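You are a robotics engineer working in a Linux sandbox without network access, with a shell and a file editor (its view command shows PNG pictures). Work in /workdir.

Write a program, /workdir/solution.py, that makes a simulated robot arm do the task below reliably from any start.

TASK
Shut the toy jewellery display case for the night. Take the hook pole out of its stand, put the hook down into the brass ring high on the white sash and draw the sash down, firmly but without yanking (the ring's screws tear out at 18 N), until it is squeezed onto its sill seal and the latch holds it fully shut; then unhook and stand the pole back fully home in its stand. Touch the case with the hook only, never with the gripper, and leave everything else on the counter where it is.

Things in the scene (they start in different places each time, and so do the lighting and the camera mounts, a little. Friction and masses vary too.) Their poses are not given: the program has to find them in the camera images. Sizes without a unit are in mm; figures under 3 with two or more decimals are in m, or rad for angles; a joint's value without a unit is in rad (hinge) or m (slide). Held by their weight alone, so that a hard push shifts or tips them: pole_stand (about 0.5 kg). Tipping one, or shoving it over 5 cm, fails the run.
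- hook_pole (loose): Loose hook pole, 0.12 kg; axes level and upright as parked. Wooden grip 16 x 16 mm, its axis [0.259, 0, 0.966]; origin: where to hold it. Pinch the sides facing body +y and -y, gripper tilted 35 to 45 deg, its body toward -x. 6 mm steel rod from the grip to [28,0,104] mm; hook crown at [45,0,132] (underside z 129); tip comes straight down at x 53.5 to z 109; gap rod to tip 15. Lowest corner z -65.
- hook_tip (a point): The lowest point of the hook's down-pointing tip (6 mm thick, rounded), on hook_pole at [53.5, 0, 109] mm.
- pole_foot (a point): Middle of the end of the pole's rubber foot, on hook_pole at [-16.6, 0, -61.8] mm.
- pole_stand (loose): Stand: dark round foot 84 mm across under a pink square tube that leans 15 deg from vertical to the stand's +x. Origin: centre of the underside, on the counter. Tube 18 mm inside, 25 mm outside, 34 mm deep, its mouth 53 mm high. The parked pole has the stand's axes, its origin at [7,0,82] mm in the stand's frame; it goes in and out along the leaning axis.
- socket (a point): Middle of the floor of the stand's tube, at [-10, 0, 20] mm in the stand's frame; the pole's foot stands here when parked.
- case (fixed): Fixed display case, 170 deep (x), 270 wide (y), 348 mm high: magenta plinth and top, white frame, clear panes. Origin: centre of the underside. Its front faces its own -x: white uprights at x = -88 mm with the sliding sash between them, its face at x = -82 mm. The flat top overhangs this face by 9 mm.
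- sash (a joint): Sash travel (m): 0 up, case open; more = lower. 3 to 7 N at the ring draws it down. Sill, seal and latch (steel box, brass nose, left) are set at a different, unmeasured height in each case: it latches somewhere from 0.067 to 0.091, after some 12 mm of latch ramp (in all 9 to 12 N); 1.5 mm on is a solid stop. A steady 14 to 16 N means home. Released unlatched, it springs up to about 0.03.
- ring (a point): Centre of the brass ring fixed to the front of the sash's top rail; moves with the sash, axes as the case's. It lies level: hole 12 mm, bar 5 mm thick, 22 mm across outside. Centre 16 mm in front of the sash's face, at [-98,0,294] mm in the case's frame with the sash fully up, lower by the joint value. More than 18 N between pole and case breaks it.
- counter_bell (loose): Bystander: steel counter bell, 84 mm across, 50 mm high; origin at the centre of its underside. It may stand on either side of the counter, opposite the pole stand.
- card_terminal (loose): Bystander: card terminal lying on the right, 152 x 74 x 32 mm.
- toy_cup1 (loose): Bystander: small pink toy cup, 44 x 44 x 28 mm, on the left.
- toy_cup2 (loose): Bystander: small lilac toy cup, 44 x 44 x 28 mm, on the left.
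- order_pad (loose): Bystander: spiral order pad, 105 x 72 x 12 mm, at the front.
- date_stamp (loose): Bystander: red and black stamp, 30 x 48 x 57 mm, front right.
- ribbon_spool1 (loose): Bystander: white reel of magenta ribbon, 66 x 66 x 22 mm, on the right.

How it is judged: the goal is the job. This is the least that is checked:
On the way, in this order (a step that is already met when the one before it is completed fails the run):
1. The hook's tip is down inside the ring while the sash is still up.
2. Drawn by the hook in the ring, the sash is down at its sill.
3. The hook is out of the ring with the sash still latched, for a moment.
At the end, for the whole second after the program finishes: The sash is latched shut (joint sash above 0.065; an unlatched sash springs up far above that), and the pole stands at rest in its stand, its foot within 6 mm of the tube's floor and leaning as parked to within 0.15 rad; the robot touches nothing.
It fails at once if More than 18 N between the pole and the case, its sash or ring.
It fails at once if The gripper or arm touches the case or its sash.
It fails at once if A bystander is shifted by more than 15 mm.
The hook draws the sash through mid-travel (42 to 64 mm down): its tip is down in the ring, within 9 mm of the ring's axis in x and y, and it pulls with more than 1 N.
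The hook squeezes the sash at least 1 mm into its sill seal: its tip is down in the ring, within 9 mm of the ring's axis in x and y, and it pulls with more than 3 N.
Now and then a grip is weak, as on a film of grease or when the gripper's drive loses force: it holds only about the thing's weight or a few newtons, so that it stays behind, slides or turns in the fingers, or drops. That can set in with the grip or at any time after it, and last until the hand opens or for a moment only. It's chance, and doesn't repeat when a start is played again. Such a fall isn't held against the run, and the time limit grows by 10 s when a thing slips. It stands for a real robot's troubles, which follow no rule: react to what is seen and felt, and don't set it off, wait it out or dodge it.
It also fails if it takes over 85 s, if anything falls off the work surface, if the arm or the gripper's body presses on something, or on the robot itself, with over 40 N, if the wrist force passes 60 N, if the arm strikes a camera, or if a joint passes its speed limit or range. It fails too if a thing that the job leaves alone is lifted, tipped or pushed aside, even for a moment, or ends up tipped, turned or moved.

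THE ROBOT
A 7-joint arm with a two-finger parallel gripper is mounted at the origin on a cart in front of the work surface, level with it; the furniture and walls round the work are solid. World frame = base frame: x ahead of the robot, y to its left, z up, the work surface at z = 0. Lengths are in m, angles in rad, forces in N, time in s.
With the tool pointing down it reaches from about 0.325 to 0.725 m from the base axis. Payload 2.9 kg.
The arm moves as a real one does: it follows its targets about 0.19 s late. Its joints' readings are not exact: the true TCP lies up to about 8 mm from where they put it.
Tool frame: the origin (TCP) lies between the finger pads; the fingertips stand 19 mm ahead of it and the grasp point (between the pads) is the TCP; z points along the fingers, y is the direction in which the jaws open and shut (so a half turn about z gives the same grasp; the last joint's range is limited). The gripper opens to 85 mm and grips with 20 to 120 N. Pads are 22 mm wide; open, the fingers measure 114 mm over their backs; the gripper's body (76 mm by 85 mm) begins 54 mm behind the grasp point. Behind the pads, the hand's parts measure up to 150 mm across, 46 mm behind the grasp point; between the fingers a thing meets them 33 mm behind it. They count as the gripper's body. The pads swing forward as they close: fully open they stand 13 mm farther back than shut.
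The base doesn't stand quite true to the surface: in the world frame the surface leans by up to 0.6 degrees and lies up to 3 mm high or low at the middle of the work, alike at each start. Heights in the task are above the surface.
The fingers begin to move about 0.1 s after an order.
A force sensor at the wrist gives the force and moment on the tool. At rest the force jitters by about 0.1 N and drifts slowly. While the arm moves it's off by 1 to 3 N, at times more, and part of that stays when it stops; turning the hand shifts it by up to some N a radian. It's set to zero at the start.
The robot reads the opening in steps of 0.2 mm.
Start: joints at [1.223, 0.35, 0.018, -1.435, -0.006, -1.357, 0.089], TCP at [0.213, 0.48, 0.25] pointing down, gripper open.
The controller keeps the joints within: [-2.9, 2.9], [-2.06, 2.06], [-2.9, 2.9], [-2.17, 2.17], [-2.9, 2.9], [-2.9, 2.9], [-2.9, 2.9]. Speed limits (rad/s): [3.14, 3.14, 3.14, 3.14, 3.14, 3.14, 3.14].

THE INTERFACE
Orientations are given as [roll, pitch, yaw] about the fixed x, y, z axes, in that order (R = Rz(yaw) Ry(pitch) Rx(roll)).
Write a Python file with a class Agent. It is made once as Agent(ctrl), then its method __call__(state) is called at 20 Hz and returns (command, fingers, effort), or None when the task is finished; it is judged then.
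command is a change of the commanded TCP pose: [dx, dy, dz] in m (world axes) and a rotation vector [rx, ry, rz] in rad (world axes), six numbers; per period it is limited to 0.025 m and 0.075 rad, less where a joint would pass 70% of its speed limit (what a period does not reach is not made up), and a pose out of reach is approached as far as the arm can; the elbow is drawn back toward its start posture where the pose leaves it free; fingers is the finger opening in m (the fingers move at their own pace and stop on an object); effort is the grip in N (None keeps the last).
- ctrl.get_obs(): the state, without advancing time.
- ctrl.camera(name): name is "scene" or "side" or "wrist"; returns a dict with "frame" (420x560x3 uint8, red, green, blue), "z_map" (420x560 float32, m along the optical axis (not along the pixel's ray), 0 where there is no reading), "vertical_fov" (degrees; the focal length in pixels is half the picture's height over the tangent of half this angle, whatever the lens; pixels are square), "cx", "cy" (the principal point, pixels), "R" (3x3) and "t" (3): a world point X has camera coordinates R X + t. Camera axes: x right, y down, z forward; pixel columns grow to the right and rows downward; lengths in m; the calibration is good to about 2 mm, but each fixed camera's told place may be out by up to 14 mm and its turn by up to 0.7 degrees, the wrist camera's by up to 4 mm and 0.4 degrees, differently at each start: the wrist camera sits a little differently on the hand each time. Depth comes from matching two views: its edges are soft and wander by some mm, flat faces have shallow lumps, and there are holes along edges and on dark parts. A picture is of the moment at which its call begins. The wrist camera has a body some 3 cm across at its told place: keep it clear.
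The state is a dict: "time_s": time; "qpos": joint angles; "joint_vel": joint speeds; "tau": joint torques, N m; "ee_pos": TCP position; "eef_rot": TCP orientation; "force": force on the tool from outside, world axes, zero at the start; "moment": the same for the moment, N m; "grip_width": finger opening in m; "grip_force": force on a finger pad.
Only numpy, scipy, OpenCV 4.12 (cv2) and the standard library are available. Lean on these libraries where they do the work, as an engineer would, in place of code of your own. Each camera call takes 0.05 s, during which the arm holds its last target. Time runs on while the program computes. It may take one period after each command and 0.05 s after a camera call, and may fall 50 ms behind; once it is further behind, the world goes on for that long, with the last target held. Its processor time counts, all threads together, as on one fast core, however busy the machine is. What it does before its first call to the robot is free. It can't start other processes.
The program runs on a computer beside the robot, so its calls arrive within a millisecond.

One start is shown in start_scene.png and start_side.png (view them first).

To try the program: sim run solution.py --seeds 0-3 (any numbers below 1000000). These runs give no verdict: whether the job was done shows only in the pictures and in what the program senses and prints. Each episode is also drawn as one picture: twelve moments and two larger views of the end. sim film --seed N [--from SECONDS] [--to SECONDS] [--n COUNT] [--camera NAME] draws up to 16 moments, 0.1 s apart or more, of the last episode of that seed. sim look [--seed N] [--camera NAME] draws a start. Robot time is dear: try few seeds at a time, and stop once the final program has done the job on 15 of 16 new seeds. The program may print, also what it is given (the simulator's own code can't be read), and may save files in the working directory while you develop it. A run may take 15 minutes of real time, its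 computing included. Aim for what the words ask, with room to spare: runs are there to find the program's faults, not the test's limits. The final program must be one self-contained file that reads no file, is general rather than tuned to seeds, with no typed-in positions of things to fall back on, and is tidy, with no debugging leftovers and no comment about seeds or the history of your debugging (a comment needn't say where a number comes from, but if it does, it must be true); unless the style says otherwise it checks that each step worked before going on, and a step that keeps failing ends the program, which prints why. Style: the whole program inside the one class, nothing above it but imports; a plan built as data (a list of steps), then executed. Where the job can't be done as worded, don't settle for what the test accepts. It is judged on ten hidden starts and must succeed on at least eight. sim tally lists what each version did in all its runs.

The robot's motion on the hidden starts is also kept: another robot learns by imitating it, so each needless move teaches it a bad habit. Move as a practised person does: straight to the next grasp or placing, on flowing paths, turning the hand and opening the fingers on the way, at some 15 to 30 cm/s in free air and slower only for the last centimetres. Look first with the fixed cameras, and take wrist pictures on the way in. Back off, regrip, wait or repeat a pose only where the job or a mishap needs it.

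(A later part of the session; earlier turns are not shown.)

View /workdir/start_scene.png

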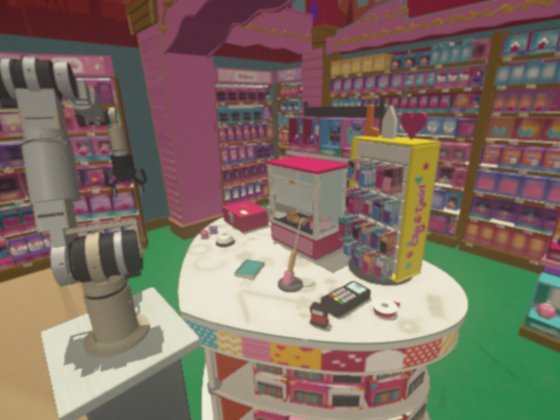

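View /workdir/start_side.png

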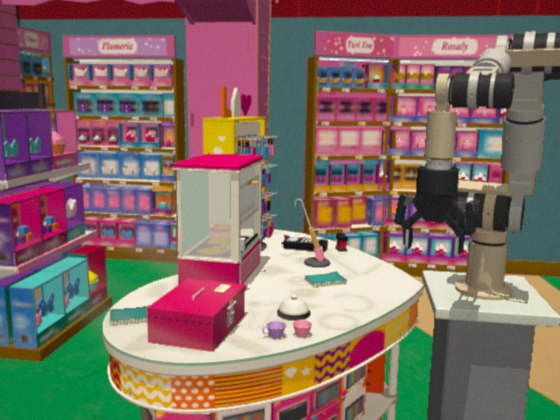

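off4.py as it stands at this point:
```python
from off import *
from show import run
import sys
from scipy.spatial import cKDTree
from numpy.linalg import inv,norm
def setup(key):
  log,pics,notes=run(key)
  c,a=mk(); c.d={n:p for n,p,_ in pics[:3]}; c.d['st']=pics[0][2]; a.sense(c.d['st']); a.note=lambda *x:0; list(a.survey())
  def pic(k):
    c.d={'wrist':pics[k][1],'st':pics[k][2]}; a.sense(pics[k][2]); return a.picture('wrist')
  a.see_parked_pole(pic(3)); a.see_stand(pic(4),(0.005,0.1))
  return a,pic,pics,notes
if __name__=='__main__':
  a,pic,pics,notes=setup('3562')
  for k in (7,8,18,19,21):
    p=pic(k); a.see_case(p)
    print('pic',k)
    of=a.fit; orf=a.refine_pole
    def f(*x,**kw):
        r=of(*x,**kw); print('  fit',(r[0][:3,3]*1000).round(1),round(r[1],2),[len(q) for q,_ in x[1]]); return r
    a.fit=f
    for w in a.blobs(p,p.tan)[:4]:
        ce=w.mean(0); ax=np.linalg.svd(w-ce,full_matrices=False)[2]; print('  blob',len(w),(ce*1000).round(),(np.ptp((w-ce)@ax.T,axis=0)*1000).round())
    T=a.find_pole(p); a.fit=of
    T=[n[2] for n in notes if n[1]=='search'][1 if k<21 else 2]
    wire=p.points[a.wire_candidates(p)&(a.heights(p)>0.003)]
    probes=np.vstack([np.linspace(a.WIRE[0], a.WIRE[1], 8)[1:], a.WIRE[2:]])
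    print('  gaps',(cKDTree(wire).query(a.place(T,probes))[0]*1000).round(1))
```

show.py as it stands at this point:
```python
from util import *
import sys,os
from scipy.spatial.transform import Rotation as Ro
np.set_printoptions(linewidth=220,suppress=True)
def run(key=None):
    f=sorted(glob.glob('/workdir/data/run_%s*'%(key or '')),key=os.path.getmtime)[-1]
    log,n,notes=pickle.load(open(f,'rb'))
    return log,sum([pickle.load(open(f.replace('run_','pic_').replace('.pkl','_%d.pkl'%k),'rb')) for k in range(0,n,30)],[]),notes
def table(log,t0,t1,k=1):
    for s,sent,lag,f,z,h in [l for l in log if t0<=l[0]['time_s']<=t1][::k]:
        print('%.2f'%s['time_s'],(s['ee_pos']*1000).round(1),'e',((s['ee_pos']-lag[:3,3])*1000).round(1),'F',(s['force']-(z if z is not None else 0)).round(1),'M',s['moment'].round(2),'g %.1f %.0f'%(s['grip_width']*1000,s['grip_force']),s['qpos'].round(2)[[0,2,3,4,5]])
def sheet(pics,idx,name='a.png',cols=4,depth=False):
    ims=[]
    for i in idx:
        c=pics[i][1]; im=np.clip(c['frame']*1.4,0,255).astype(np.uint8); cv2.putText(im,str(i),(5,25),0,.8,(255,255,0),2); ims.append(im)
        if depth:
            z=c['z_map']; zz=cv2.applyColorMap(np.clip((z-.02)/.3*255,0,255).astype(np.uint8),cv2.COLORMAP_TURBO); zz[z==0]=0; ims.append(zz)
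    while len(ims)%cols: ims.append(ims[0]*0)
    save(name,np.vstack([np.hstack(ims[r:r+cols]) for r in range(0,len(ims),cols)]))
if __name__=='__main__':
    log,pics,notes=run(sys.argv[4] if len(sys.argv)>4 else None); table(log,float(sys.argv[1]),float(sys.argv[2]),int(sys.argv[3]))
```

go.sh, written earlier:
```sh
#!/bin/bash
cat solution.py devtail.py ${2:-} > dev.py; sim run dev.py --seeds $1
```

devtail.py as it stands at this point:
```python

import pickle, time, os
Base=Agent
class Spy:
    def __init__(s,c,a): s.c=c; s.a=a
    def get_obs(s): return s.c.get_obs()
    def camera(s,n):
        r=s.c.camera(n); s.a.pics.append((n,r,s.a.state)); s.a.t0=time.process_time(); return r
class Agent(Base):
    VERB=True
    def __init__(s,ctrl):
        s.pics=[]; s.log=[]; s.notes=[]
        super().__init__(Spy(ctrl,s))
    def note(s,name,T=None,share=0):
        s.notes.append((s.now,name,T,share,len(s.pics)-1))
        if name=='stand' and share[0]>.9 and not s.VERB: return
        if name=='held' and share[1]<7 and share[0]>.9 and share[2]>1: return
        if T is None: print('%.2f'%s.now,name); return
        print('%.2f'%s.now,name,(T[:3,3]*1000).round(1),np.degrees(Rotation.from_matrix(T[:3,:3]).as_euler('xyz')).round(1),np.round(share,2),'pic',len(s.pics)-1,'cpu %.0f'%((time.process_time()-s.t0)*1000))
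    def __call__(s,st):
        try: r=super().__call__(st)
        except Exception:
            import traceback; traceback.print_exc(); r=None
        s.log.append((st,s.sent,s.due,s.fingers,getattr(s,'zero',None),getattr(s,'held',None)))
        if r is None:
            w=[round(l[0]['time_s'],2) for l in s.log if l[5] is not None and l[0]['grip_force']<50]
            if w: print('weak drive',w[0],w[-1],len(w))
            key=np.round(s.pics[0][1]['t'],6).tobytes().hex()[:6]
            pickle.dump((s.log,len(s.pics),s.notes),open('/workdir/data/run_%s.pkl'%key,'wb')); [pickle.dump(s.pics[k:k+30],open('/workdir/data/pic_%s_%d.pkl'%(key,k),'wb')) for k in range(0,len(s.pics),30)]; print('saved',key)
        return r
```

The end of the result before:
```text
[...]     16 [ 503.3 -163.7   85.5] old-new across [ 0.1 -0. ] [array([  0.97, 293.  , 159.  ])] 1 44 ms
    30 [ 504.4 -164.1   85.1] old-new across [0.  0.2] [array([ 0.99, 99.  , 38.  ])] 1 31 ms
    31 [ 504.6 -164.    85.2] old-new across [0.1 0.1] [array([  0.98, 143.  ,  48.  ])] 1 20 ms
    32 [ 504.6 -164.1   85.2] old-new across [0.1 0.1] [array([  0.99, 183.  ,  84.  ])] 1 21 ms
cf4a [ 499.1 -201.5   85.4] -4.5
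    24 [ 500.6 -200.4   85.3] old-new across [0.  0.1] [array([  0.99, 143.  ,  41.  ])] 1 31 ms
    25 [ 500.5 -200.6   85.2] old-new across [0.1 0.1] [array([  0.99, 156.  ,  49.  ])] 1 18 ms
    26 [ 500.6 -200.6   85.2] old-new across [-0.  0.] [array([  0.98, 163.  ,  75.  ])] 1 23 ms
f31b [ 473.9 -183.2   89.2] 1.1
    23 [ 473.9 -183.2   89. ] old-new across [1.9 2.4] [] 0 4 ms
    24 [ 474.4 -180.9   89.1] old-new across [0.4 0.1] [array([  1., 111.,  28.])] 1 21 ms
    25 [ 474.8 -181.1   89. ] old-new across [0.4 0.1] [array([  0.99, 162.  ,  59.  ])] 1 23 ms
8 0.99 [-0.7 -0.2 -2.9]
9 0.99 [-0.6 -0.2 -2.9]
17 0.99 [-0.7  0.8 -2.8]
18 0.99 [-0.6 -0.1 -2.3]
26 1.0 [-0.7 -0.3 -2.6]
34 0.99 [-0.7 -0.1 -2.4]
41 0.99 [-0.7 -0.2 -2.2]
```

```bash
cd /workdir && python3 - <<'EOF'
s=open('devtail.py').read()
s=s.replace("        s.log.append((st","        if s.now>80: r=None; print('dev: out of time')\n        s.log.append((st").replace("VERB=True","VERB=False").replace("share[0]>.9 and not","share[0]>.85 and not")
open('devtail.py','w').write(s)
EOF
cat > t_spiral.py <<'EOF'
Dev=Agent
class Agent(Dev):
    off=np.zeros(3)
    def see_stand(s,pic,slack):
        s.stand=s.stand@s.pose(-s.off); Dev.see_stand(s,pic,slack); s.stand=s.stand@s.pose(s.off)
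    def execute(s):
        for st in (s.survey,s.reach_for_pole,s.grip,s.draw_out): yield from st()
        for o in ((0,0),(2,0),(0,-2),(-2.2,1.5),(0,3.5),(4,0)):
            new=np.r_[o,0]/1000; s.stand=s.stand@s.pose(new-s.off); s.off=new
            print('--- offset',o); s.turn,s.missed=0,False; t=s.now; n=len(s.log)
            for k in range(2):
                try:
                    yield from s.insert(); break
                except s.Miss as e: print('MISS',e); s.stand=s.stand@s.pose(-s.off); s.off=np.zeros(3)
            F=np.array([l[0]['force'] for l in s.log[n:]])-s.zero
            print('took %.1f'%(s.now-t),'max F',abs(F).max(0).round(1),'stand',((s.stand@s.pose(-s.off))[:3,3]*1e3).round(1))
            yield from s.draw_out()
EOF
./go.sh 11 t_spiral.py | cut -c1-150
```

```text
seed 11: ran (53.17 s, 0.27 s of it while the program computed)
  peaks (forces smoothed over 0.04 s; joint_speed as a share of its limit): {'wrist_N': 17.63, 'joint_speed': 0.32}
  printed:
    0.28 case [697.1  54.3   0. ] [ 0.   0.  -8.9] 0 pic 2 cpu 15
    0.28 pole [532.9 277.   82. ] [0. 0. 0.] 0 pic 2 cpu 15
    1.77 rough [526.7 280.6  82.4] [0.1 4.3 0.7] 0.99 pic 3 cpu 43
    2.17 parked [526.9 281.2  82.2] [-0.1  4.4  0.2] 0.99 pic 4 cpu 55
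    3.98 held [ 3.1 -0.3  0.4] [-0.1  0.6  0.2] [0.99 3.29 1.  ] pic 5 cpu 27
    --- offset (0, 0)
    5.47 foot [-0.2  0.1  0.1] [0. 0. 0.] 0 pic 8 cpu 104
    5.53 foot [-0.2  0.1  0. ] [0. 0. 0.] 0 pic 8 cpu 108
    5.88 touch 0.0297
    9.32 dropped in 3.45
    10.43 touch -0.0017
    took 6.4 max F [ 4.9  3.7 14.1] stand [522.8 279.9  82.2]
    --- offset (2, 0)
    12.47 foot [ 0.1 -0.2 -0. ] [0. 0. 0.] 0 pic 12 cpu 74
    12.88 touch 0.0289
    MISS the foot does not go into the tube
    20.12 foot [-0.6  0.7  0.2] [0. 0. 0.] 0 pic 16 cpu 85
    20.18 foot [-0.5  0.5  0.1] [0. 0. 0.] 0 pic 16 cpu 88
    21.73 touch -0.0008
    took 10.7 max F [ 3.8  3.8 12.7] stand [510.2 278.3  81.7]
    --- offset (0, -2)
    23.82 foot [-0.1 -0.2  0. ] [0. 0. 0.] 0 pic 20 cpu 82
    24.23 touch 0.0293
    26.02 dropped in 1.80
    27.07 touch -0.0022
    took 4.6 max F [ 5.3  3.4 18.1] stand [509.2 276.9  81.7]
    --- offset (-2.2, 1.5)
    28.43 stand [505.8 272.5  81.7] [ 0.   0.  -4.3] [  0.81 171.   113.  ] pic 23 cpu 63
    29.18 foot [-0.1 -0.2  0. ] [0. 0. 0.] 0 pic 24 cpu 83
    29.23 foot [ 0.1 -0.2 -0. ] [0. 0. 0.] 0 pic 24 cpu 86
    30.68 touch -0.0005
    took 2.9 max F [2.  1.4 1.7] stand [505.7 272.   81.5]
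    --- offset (0, 3.5)
    32.77 foot [ 0.  -0.1 -0. ] [0. 0. 0.] 0 pic 28 cpu 80
    32.88 touch 0.0333
    34.88 dropped in 2.00
    36.38 touch -0.0021
    took 5.1 max F [ 2.5  3.7 14.9] stand [503.4 272.4  81.5]
    --- offset (4, 0)
    38.52 foot [-0.3  0.3  0.1] [0. 0. 0.] 0 pic 32 cpu 78
    38.58 foot [-0.2  0.1  0.1] [0. 0. 0.] 0 pic 32 cpu 81
    38.73 touch 0.0322
    41.38 dropped in 2.65
    41.38 touch 0.0301
    42.98 dropped in 1.60
    42.98 touch 0.0281
    44.77 dropped in 1.80
    MISS the foot does not go into the tube
    46.58 stand [496.2 272.6  80.8] [ 0.   0.  -4.6] [  0.83 148.   134.  ] pic 33 cpu 71
    47.73 stand [495.9 272.9  81.6] [ 0.   0.  -4.5] [  0.7 102.   34. ] pic 35 cpu 43
    47.73 stand [496.1 272.8  81.6] [ 0.   0.  -4.5] [  0.74 102.    34.  ] pic 35 cpu 75
    48.43 stand [485.2 273.4  81.4] [ 0.   0.  -4.3] [  0.69 188.    74.  ] pic 36 cpu 59
    48.43 stand [485.7 273.3  81.4] [ 0.   0.  -4.3] [  0.69 188.    74.  ] pic 36 cpu 107
    49.67 foot [ 0.  -0.2 -0. ] [0. 0. 0.] 0 pic 36 cpu 196
    49.72 foot [-0.  -0.2  0. ] [0. 0. 0.] 0 pic 36 cpu 200
    51.22 touch -0.0011
    took 14.2 max F [ 6.5  3.4 19.3] stand [477.  273.8  81.4]
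    saved 0f99f2
seed 11 drawn, picture: /workdir/pics/film_48_11.png
1 run
```

```bash
cd /workdir && cat > ov.py <<'EOF'
from off4 import *
from show import table
from itertools import product
def box(a,lo,hi,w):
    c=[np.array([x*w,y*w]) for x,y in ((1,1),(1,-1),(-1,-1),(-1,1))]
    P=lambda k,s:a.ACROSS@c[k%4]+s*a.AXIS
    return [(P(k,s),P(k+1,s)) for k in range(4) for s in (lo,hi)]+[(P(k,lo),P(k,hi)) for k in range(4)]
def draw(a,p,frame,items,centre,Z=6,R=55):
    pr=lambda X:(lambda r:r[:2]/r[2])((X-p.eye)@inv(p.to_ray))
    c=pr(centre).round().astype(int)-[0,20]
    im=cv2.copyMakeBorder(np.clip(frame*1.8,0,255).astype(np.uint8),R,R,R,R,0)[c[1]:c[1]+2*R,c[0]:c[0]+2*R]
    im=cv2.resize(im,None,fx=Z,fy=Z,interpolation=cv2.INTER_LINEAR)
    for T,segs,col in items:
        for s in segs:
            q=[tuple(((pr(a.place(T,x))-c+R+.5)*Z).round().astype(int).tolist()) for x in s]; cv2.line(im,*q,col,1)
    return im
if __name__=='__main__':
  key=sys.argv[1]; a,pic,pics,notes=setup(key); log,_,_=run(key); ims=[]
  for k in map(int,sys.argv[2:]):
    p=pic(k); t=pics[k][2]['time_s']; h=[l[5] for l in log if l[0]['time_s']>t+.01 and l[5] is not None][0]
    S=[n[2] for n in notes if n[1]=='stand' and n[4]<=k][-1]
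    print(k,'held',((a.grasp()@h)[:3,3]*1e3).round(1),np.degrees(Ro.from_matrix((a.grasp()@h)[:3,:3]).as_rotvec()).round(1),'cam off',a.camera_offset)
    ims.append(draw(a,p,pics[k][1]['frame'],[(p.hand@h,box(a,-.060,.0325,.008),(0,255,0)),(S,box(a,-.03,-.03,.009)+box(a,-.03,-.03,.0125),(0,255,255))],a.place(S,a.TUBE_MOUTH*a.AXIS)))
  save('a.png',np.hstack(ims))
EOF
python3 ov.py 0f99 7 8 16; python3 show.py 5.4 9.5 1 0f99 | cut -c1-110
```

View /workdir/a.png

```text
7 held [ 3.1 -0.5  0.4] [-0.3  0.5  0.3] cam off 0.00197909665594629
8 held [ 3.1 -0.6  0.4] [-0.4  0.5  0.3] cam off 0.00197909665594629
16 held [ 3.1 -0.6  0.4] [-0.4  0.5  0.4] cam off 0.00197909665594629
5.42 [530.1 280.5 121.7] e [-0.3  0.2 -0.2] F [-0.1 -0.3  0.4] M [0.01 0.55 0.01] g 14.3 99 [ 1.23 -0.63 -1.86
5.47 [529.9 280.5 120.9] e [-0.3  0.2 -0.2] F [-0.1 -0.4  0.1] M [0.01 0.54 0.  ] g 14.3 99 [ 1.23 -0.63 -1.86
5.53 [529.8 280.5 120.2] e [-0.2  0.2 -0.1] F [ 0.  -0.3  0.8] M [-0.    0.45 -0.01] g 14.3 99 [ 1.23 -0.63 -1
5.58 [529.8 280.6 119.8] e [0.  0.2 0.2] F [ 0.6 -0.4  0.5] M [0.02 0.4  0.01] g 14.3 99 [ 1.23 -0.63 -1.86 -0
5.62 [529.6 280.5 119.1] e [0.  0.1 0.1] F [ 0.7 -0.3  0.3] M [ 0.01  0.35 -0.  ] g 14.3 99 [ 1.24 -0.63 -1.87
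5.67 [529.5 280.5 118.4] e [0.1 0.1 0.1] F [ 1.  -0.3  0. ] M [0.   0.32 0.01] g 14.3 99 [ 1.24 -0.63 -1.87 -0
5.72 [529.3 280.4 117.7] e [0.1 0.  0.1] F [ 1.1 -0.6  0.4] M [0.02 0.3  0.01] g 14.3 99 [ 1.24 -0.63 -1.87 -0
5.78 [529.1 280.4 117. ] e [0.1 0.  0.1] F [ 1.3 -0.6  0.6] M [0.02 0.27 0.01] g 14.3 99 [ 1.24 -0.63 -1.87 -0
5.83 [529.  280.4 116.4] e [0.1 0.  0.1] F [ 1.2 -0.7  2.3] M [-0.01  0.1   0.01] g 14.3 99 [ 1.24 -0.64 -1.87
5.88 [529.1 280.5 116.2] e [0.4 0.1 0.6] F [ 0.6 -0.7  4.9] M [-0.01  0.1  -0.01] g 14.3 99 [ 1.24 -0.64 -1.87
5.92 [529.3 280.6 116. ] e [0.7 0.2 0.9] F [ 0.8 -0.6  6.8] M [-0.07 -0.08 -0.02] g 14.3 99 [ 1.24 -0.64 -1.87
5.97 [529.3 280.5 115.9] e [0.7 0.1 1. ] F [ 0.9 -0.5  6.9] M [-0.03 -0.13  0.  ] g 14.3 99 [ 1.24 -0.64 -1.87
6.03 [529.3 280.5 115.8] e [0.5 0.  0.9] F [ 1.  -0.5  7.1] M [-0.01 -0.19 -0.  ] g 14.3 99 [ 1.24 -0.64 -1.87
6.08 [529.2 280.5 115.8] e [ 0.3 -0.1  0.4] F [ 1.3 -0.4  7.5] M [-0.02 -0.29  0.  ] g 14.3 99 [ 1.24 -0.64 -1
6.12 [529.2 280.5 115.8] e [-0.  -0.3 -0.4] F [ 1.6 -0.5  7.8] M [-0.02 -0.36  0.01] g 14.3 99 [ 1.24 -0.64 -1
6.17 [529.2 280.6 115.8] e [-0.2 -0.6 -1.2] F [ 1.5 -0.4  8.1] M [-0.05 -0.42 -0.01] g 14.3 99 [ 1.24 -0.64 -1
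6.22 [529.2 280.6 115.8] e [-0.3 -1.  -1.9] F [ 2.1 -0.4  6.7] M [-0.02 -0.38  0.01] g 14.3 99 [ 1.24 -0.64 -1
6.28 [529.  280.6 116. ] e [-0.3 -1.2 -2.5] F [ 3.  -0.4  5.9] M [-0.02 -0.48  0.01] g 14.3 100 [ 1.24 -0.64 -
6.33 [528.7 280.5 116. ] e [-0.5 -1.5 -3. ] F [ 2.6 -0.4  5.3] M [ 0.03 -0.38  0.03] g 14.3 100 [ 1.24 -0.64 -
6.38 [528.  280.3 116.1] e [-0.8 -1.6 -3.5] F [ 1.8 -0.2  3.4] M [ 0.05 -0.14  0.04] g 14.3 99 [ 1.24 -0.64 -1
6.42 [526.8 279.6 116.2] e [-1.6 -2.1 -4. ] F [1.7 1.1 0.9] M [0.21 0.17 0.11] g 14.3 99 [ 1.24 -0.64 -1.86 -0
6.47 [526.  279.3 116.6] e [-2.1 -2.  -4.2] F [-0.1 -0.2 -1.2] M [ 0.01  0.52 -0.01] g 14.3 99 [ 1.25 -0.64 -1
6.53 [526.2 279.3 117.7] e [-1.8 -1.3 -3.4] F [ 0.2  0.3 -0.6] M [0.04 0.45 0.02] g 14.3 99 [ 1.25 -0.64 -1.87
6.58 [526.6 278.9 118.7] e [-1.5 -1.1 -2.6] F [ 0.1 -0.1  0.2] M [0.02 0.51 0.01] g 14.3 99 [ 1.25 -0.64 -1.87
6.62 [526.8 278.5 119.4] e [-1.4 -0.8 -1.9] F [-0.1  0.3  0.3] M [-0.    0.51 -0.01] g 14.3 99 [ 1.25 -0.64 -1
6.67 [526.9 278.4 119.5] e [-1.6 -0.4 -1.4] F [-0.5 -0.  -0.1] M [-0.    0.57 -0.01] g 14.3 99 [ 1.24 -0.64 -1
6.72 [527.5 278.5 119.8] e [-1.5  0.2 -0.6] F [-0.1  0.2 -0.3] M [-0.    0.56  0.  ] g 14.3 99 [ 1.24 -0.64 -1
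6.78 [528.5 278.8 120.3] e [-1.   0.8  0.6] F [-0.   0.3 -0.2] M [0.02 0.53 0.01] g 14.3 99 [ 1.24 -0.64 -1.86
6.83 [529.6 278.8 120.9] e [-0.4  0.8  2. ] F [ 0.2  0.4 -0.2] M [ 0.01  0.53 -0.  ] g 14.3 99 [ 1.24 -0.64 -1
6.88 [530.7 278.8 121.4] e [0.2 0.6 3.2] F [-0.1  0.4 -0. ] M [ 0.02  0.52 -0.  ] g 14.3 99 [ 1.24 -0.64 -1.86
6.92 [531.8 278.7 121.4] e [0.8 0.  4. ] F [ 0.7 -0.3  0.6] M [ 0.01  0.51 -0.  ] g 14.3 99 [ 1.24 -0.64 -1.86
6.97 [532.4 278.6 120.6] e [ 1.  -0.6  3.9] F [ 0.4 -0.2  0.2] M [-0.01  0.53  0.  ] g 14.3 99 [ 1.24 -0.64 -1
7.03 [532.5 279.1 119.4] e [ 1.1 -0.9  3.3] F [-0.  -0.1  0.3] M [-0.01  0.52 -0.01] g 14.3 99 [ 1.23 -0.64 -1
7.08 [532.7 280.  118.5] e [ 1.3 -0.8  3. ] F [-1.8 -0.   5.2] M [-0.09  0.38  0.02] g 14.3 99 [ 1.24 -0.64 -1
7.12 [533.2 280.3 118.2] e [ 2.1 -1.3  3.2] F [-2.7 -1.7 10.8] M [-0.4   0.05 -0.17] g 14.3 100 [ 1.24 -0.64 -
7.17 [533.2 280.6 118.1] e [ 2.7 -1.6  3.3] F [-2.7 -3.7 13.3] M [-0.76 -0.25 -0.35] g 14.3 101 [ 1.24 -0.64 -
7.22 [532.9 281.4 118.2] e [ 3.2 -1.4  3.5] F [-0.3 -3.5  9.7] M [-0.75 -0.39 -0.33] g 14.3 100 [ 1.24 -0.64 -
7.28 [532.4 282.4 118.3] e [ 3.5 -0.6  3.5] F [ 1.5 -2.7  6.9] M [-0.6  -0.39 -0.27] g 14.3 100 [ 1.24 -0.64 -
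7.33 [531.4 283.7 118.4] e [3.5 0.8 3.1] F [ 0.7 -2.3  4.8] M [-0.42 -0.18 -0.18] g 14.3 100 [ 1.25 -0.65 -1.8
7.38 [530.5 284.7 118.4] e [3.5 2.  2.6] F [ 1.9 -1.   5. ] M [-0.22 -0.35 -0.08] g 14.3 100 [ 1.25 -0.65 -1.8
7.42 [529.7 284.8 118.3] e [3.5 2.7 1.8] F [ 2.3 -1.   7.5] M [-0.17 -0.69 -0.06] g 14.3 100 [ 1.25 -0.65 -1.8
7.47 [529.3 284.6 118.3] e [3.6 3.3 1.1] F [ 3.4 -0.   8. ] M [ 0.05 -0.9   0.05] g 14.3 100 [ 1.25 -0.65 -1.8
7.53 [528.6 284.1 118.3] e [3.2 3.8 0.5] F [2.5 0.  7.1] M [ 0.05 -0.71  0.05] g 14.3 100 [ 1.25 -0.65 -1.86 -
7.58 [528.1 283.6 118.3] e [2.6 4.3 0.1] F [2.1 0.7 5.7] M [ 0.21 -0.47  0.11] g 14.3 100 [ 1.25 -0.65 -1.86 -
7.62 [527.6 283.3 118.4] e [ 1.7  4.9 -0.3] F [1.7 0.8 4. ] M [ 0.25 -0.2   0.13] g 14.3 99 [ 1.26 -0.65 -1.87
7.67 [526.8 282.4 118.5] e [ 0.3  4.9 -0.5] F [1.2 1.5 3.2] M [0.26 0.01 0.14] g 14.3 99 [ 1.26 -0.65 -1.87 -0
7.72 [526.  281.4 118.5] e [-1.4  4.5 -0.8] F [1.3 0.5 2.2] M [0.2  0.09 0.1 ] g 14.3 99 [ 1.26 -0.65 -1.87 -0
7.78 [525.4 281.  118.4] e [-3.   4.4 -1.1] F [ 1.3 -0.1  3.9] M [ 0.13 -0.11  0.05] g 14.3 99 [ 1.26 -0.65 -1
7.83 [525.8 280.8 118.2] e [-3.7  4.3 -1.4] F [-1.4  1.1  7.3] M [0.3  0.21 0.14] g 14.3 100 [ 1.25 -0.65 -1.8
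7.88 [526.4 280.4 118.1] e [-4.1  3.6 -1.7] F [-2.7  1.6  9.1] M [0.38 0.24 0.18] g 14.3 100 [ 1.25 -0.65 -1.8
7.92 [527.1 280.  118.2] e [-4.3  2.6 -1.7] F [-2.6  1.4  7.3] M [0.3  0.35 0.14] g 14.3 100 [ 1.25 -0.64 -1.8
7.97 [527.6 279.7 118.2] e [-4.5  1.4 -1.8] F [-0.6  1.5  4.1] M [0.31 0.29 0.14] g 14.3 100 [ 1.24 -0.64 -1.8
8.03 [527.7 279.5 118.4] e [-4.7  0.3 -2. ] F [-0.3  0.1  0.7] M [0.09 0.48 0.04] g 14.3 99 [ 1.24 -0.64 -1.86
8.07 [528.1 279.4 118.7] e [-4.4 -1.  -2.1] F [-0.6 -0.5 -0.5] M [-0.    0.57 -0.01] g 14.3 99 [ 1.24 -0.64 -1
8.12 [529.  279.8 119.6] e [-3.2 -1.6 -1.5] F [ 0.3 -0.3  0.2] M [0.02 0.53 0.01] g 14.3 99 [ 1.24 -0.64 -1.85
8.18 [529.7 280.1 120.3] e [-1.8 -2.3 -1.2] F [ 0.7 -0.4  0.3] M [0.02 0.51 0.  ] g 14.3 99 [ 1.24 -0.64 -1.85
8.22 [530.  280.1 120.4] e [-0.6 -3.  -1.2] F [ 0.5 -0.2  0.4] M [0.03 0.51 0.01] g 14.3 99 [ 1.24 -0.64 -1.85
8.28 [530.1 279.6 120.6] e [ 0.7 -4.  -1. ] F [ 0.3 -0.9 -0.3] M [ 0.02  0.58 -0.  ] g 14.3 99 [ 1.24 -0.64 -1
8.32 [530.1 279.6 121.7] e [ 1.9 -4.   0.2] F [ 0.4 -1.4 -0. ] M [-0.03  0.53 -0.03] g 14.3 99 [ 1.24 -0.65 -1
8.38 [529.5 280.8 122.4] e [ 2.5 -2.4  1.1] F [ 0.  -0.1  0.2] M [0.06 0.49 0.03] g 14.3 99 [ 1.25 -0.65 -1.85
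8.43 [528.1 281.1 122.3] e [ 2.2 -1.5  1.3] F [-0.3 -0.   0.4] M [0.01 0.51 0.01] g 14.3 99 [ 1.25 -0.65 -1.85
8.47 [526.5 281.  121.5] e [ 1.4 -0.8  0.9] F [ 0.1 -0.1 -0.3] M [0.01 0.54 0.01] g 14.3 99 [ 1.26 -0.65 -1.86
8.53 [525.  280.7 120.6] e [0.5 0.1 0.5] F [-0.1 -0.3 -0.5] M [-0.01  0.55 -0.01] g 14.3 99 [ 1.26 -0.66 -1.86
8.57 [523.9 280.6 119.9] e [-0.4  1.2  0.3] F [-0.5 -0.5 -0.2] M [-0.    0.55 -0.  ] g 14.3 99 [ 1.26 -0.66 -1
8.62 [523.3 280.7 119. ] e [-1.2  2.5  0.2] F [-0.4 -0.3  0.1] M [0.   0.54 0.  ] g 14.3 99 [ 1.27 -0.66 -1.87
8.68 [523.3 280.7 118.2] e [-1.7  3.5  0.1] F [-0.7  0.7 -0.2] M [0.05 0.58 0.04] g 14.3 99 [ 1.27 -0.66 -1.87
8.72 [524.4 279.3 117.5] e [-1.3  2.8  0.3] F [-2.7  0.7  1.6] M [0.2  0.82 0.08] g 14.3 99 [ 1.26 -0.66 -1.87
8.78 [525.6 278.  116.9] e [-1.1  2.   0.5] F [-1.3  1.   1.4] M [0.17 0.67 0.09] g 14.3 99 [ 1.26 -0.66 -1.87
8.82 [526.8 276.  115.9] e [-0.9  0.   0.4] F [-1.8  0.5  2.2] M [0.35 0.61 0.11] g 14.3 99 [ 1.25 -0.66 -1.87
8.88 [528.1 274.8 115. ] e [-0.7 -1.6  0.4] F [-2.6 -0.6  9.3] M [0.45 0.29 0.18] g 14.3 100 [ 1.25 -0.66 -1.8
8.93 [529.4 274.8 114.9] e [-0.3 -2.3  1. ] F [-4.9 -1.8 13.4] M [0.1  0.15 0.07] g 14.3 102 [ 1.25 -0.66 -1.8
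8.97 [530.6 275.3 114.9] e [ 0.3 -2.7  1.5] F [-4.3 -0.1 13.3] M [-0.28 -0.   -0.13] g 14.1 102 [ 1.25 -0.66 -
9.03 [531.3 275.8 114.9] e [ 0.9 -3.5  1.7] F [-4.  -1.8 14.1] M [-0.54 -0.02 -0.24] g 14.1 102 [ 1.25 -0.66 -
9.07 [532.  276.2 114.9] e [ 1.6 -4.4  1.6] F [-3.7 -2.7 13.7] M [-0.44 -0.04 -0.16] g 14.1 102 [ 1.25 -0.66 -
9.12 [532.2 276.3 114.9] e [ 2.4 -5.6  1.2] F [-4.1 -2.6 13.4] M [-0.31 -0.02 -0.12] g 14.1 102 [ 1.24 -0.66 -
9.18 [532.1 276.2 115. ] e [ 3.3 -6.8  0.6] F [-1.8 -0.6 13. ] M [-0.35 -0.27 -0.13] g 14.1 102 [ 1.25 -0.66 -
9.22 [531.7 276.1 115.1] e [ 4.1 -7.6 -0.1] F [ 2.4 -2.   8.1] M [-0.14 -0.58 -0.07] g 14.1 101 [ 1.25 -0.66 -
9.28 [529.9 277.6 114.9] e [ 3.8 -6.6 -1.2] F [0.3 0.  0.9] M [0.05 0.47 0.03] g 14.1 100 [ 1.25 -0.66 -1.86 -
9.32 [527.7 279.  114.1] e [ 3.1 -5.1 -2.8] F [ 1.6  0.6 -1.1] M [-0.01  0.3   0.03] g 14.1 100 [ 1.26 -0.66 -
9.38 [526.2 279.6 114.6] e [ 2.7 -4.  -2.7] F [ 0.8  0.3 -0.5] M [0.04 0.36 0.01] g 14.1 100 [ 1.26 -0.66 -1.8
9.43 [524.9 279.9 114.4] e [ 2.  -2.9 -2.6] F [ 0.7 -0.4  0.5] M [-0.12  0.29 -0.03] g 14.1 100 [ 1.27 -0.67 -
9.47 [524.2 280.1 113.9] e [ 1.2 -1.7 -1.8] F [ 0.2 -0.5  0.1] M [-0.09  0.4  -0.04] g 14.1 100 [ 1.27 -0.67 -
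```

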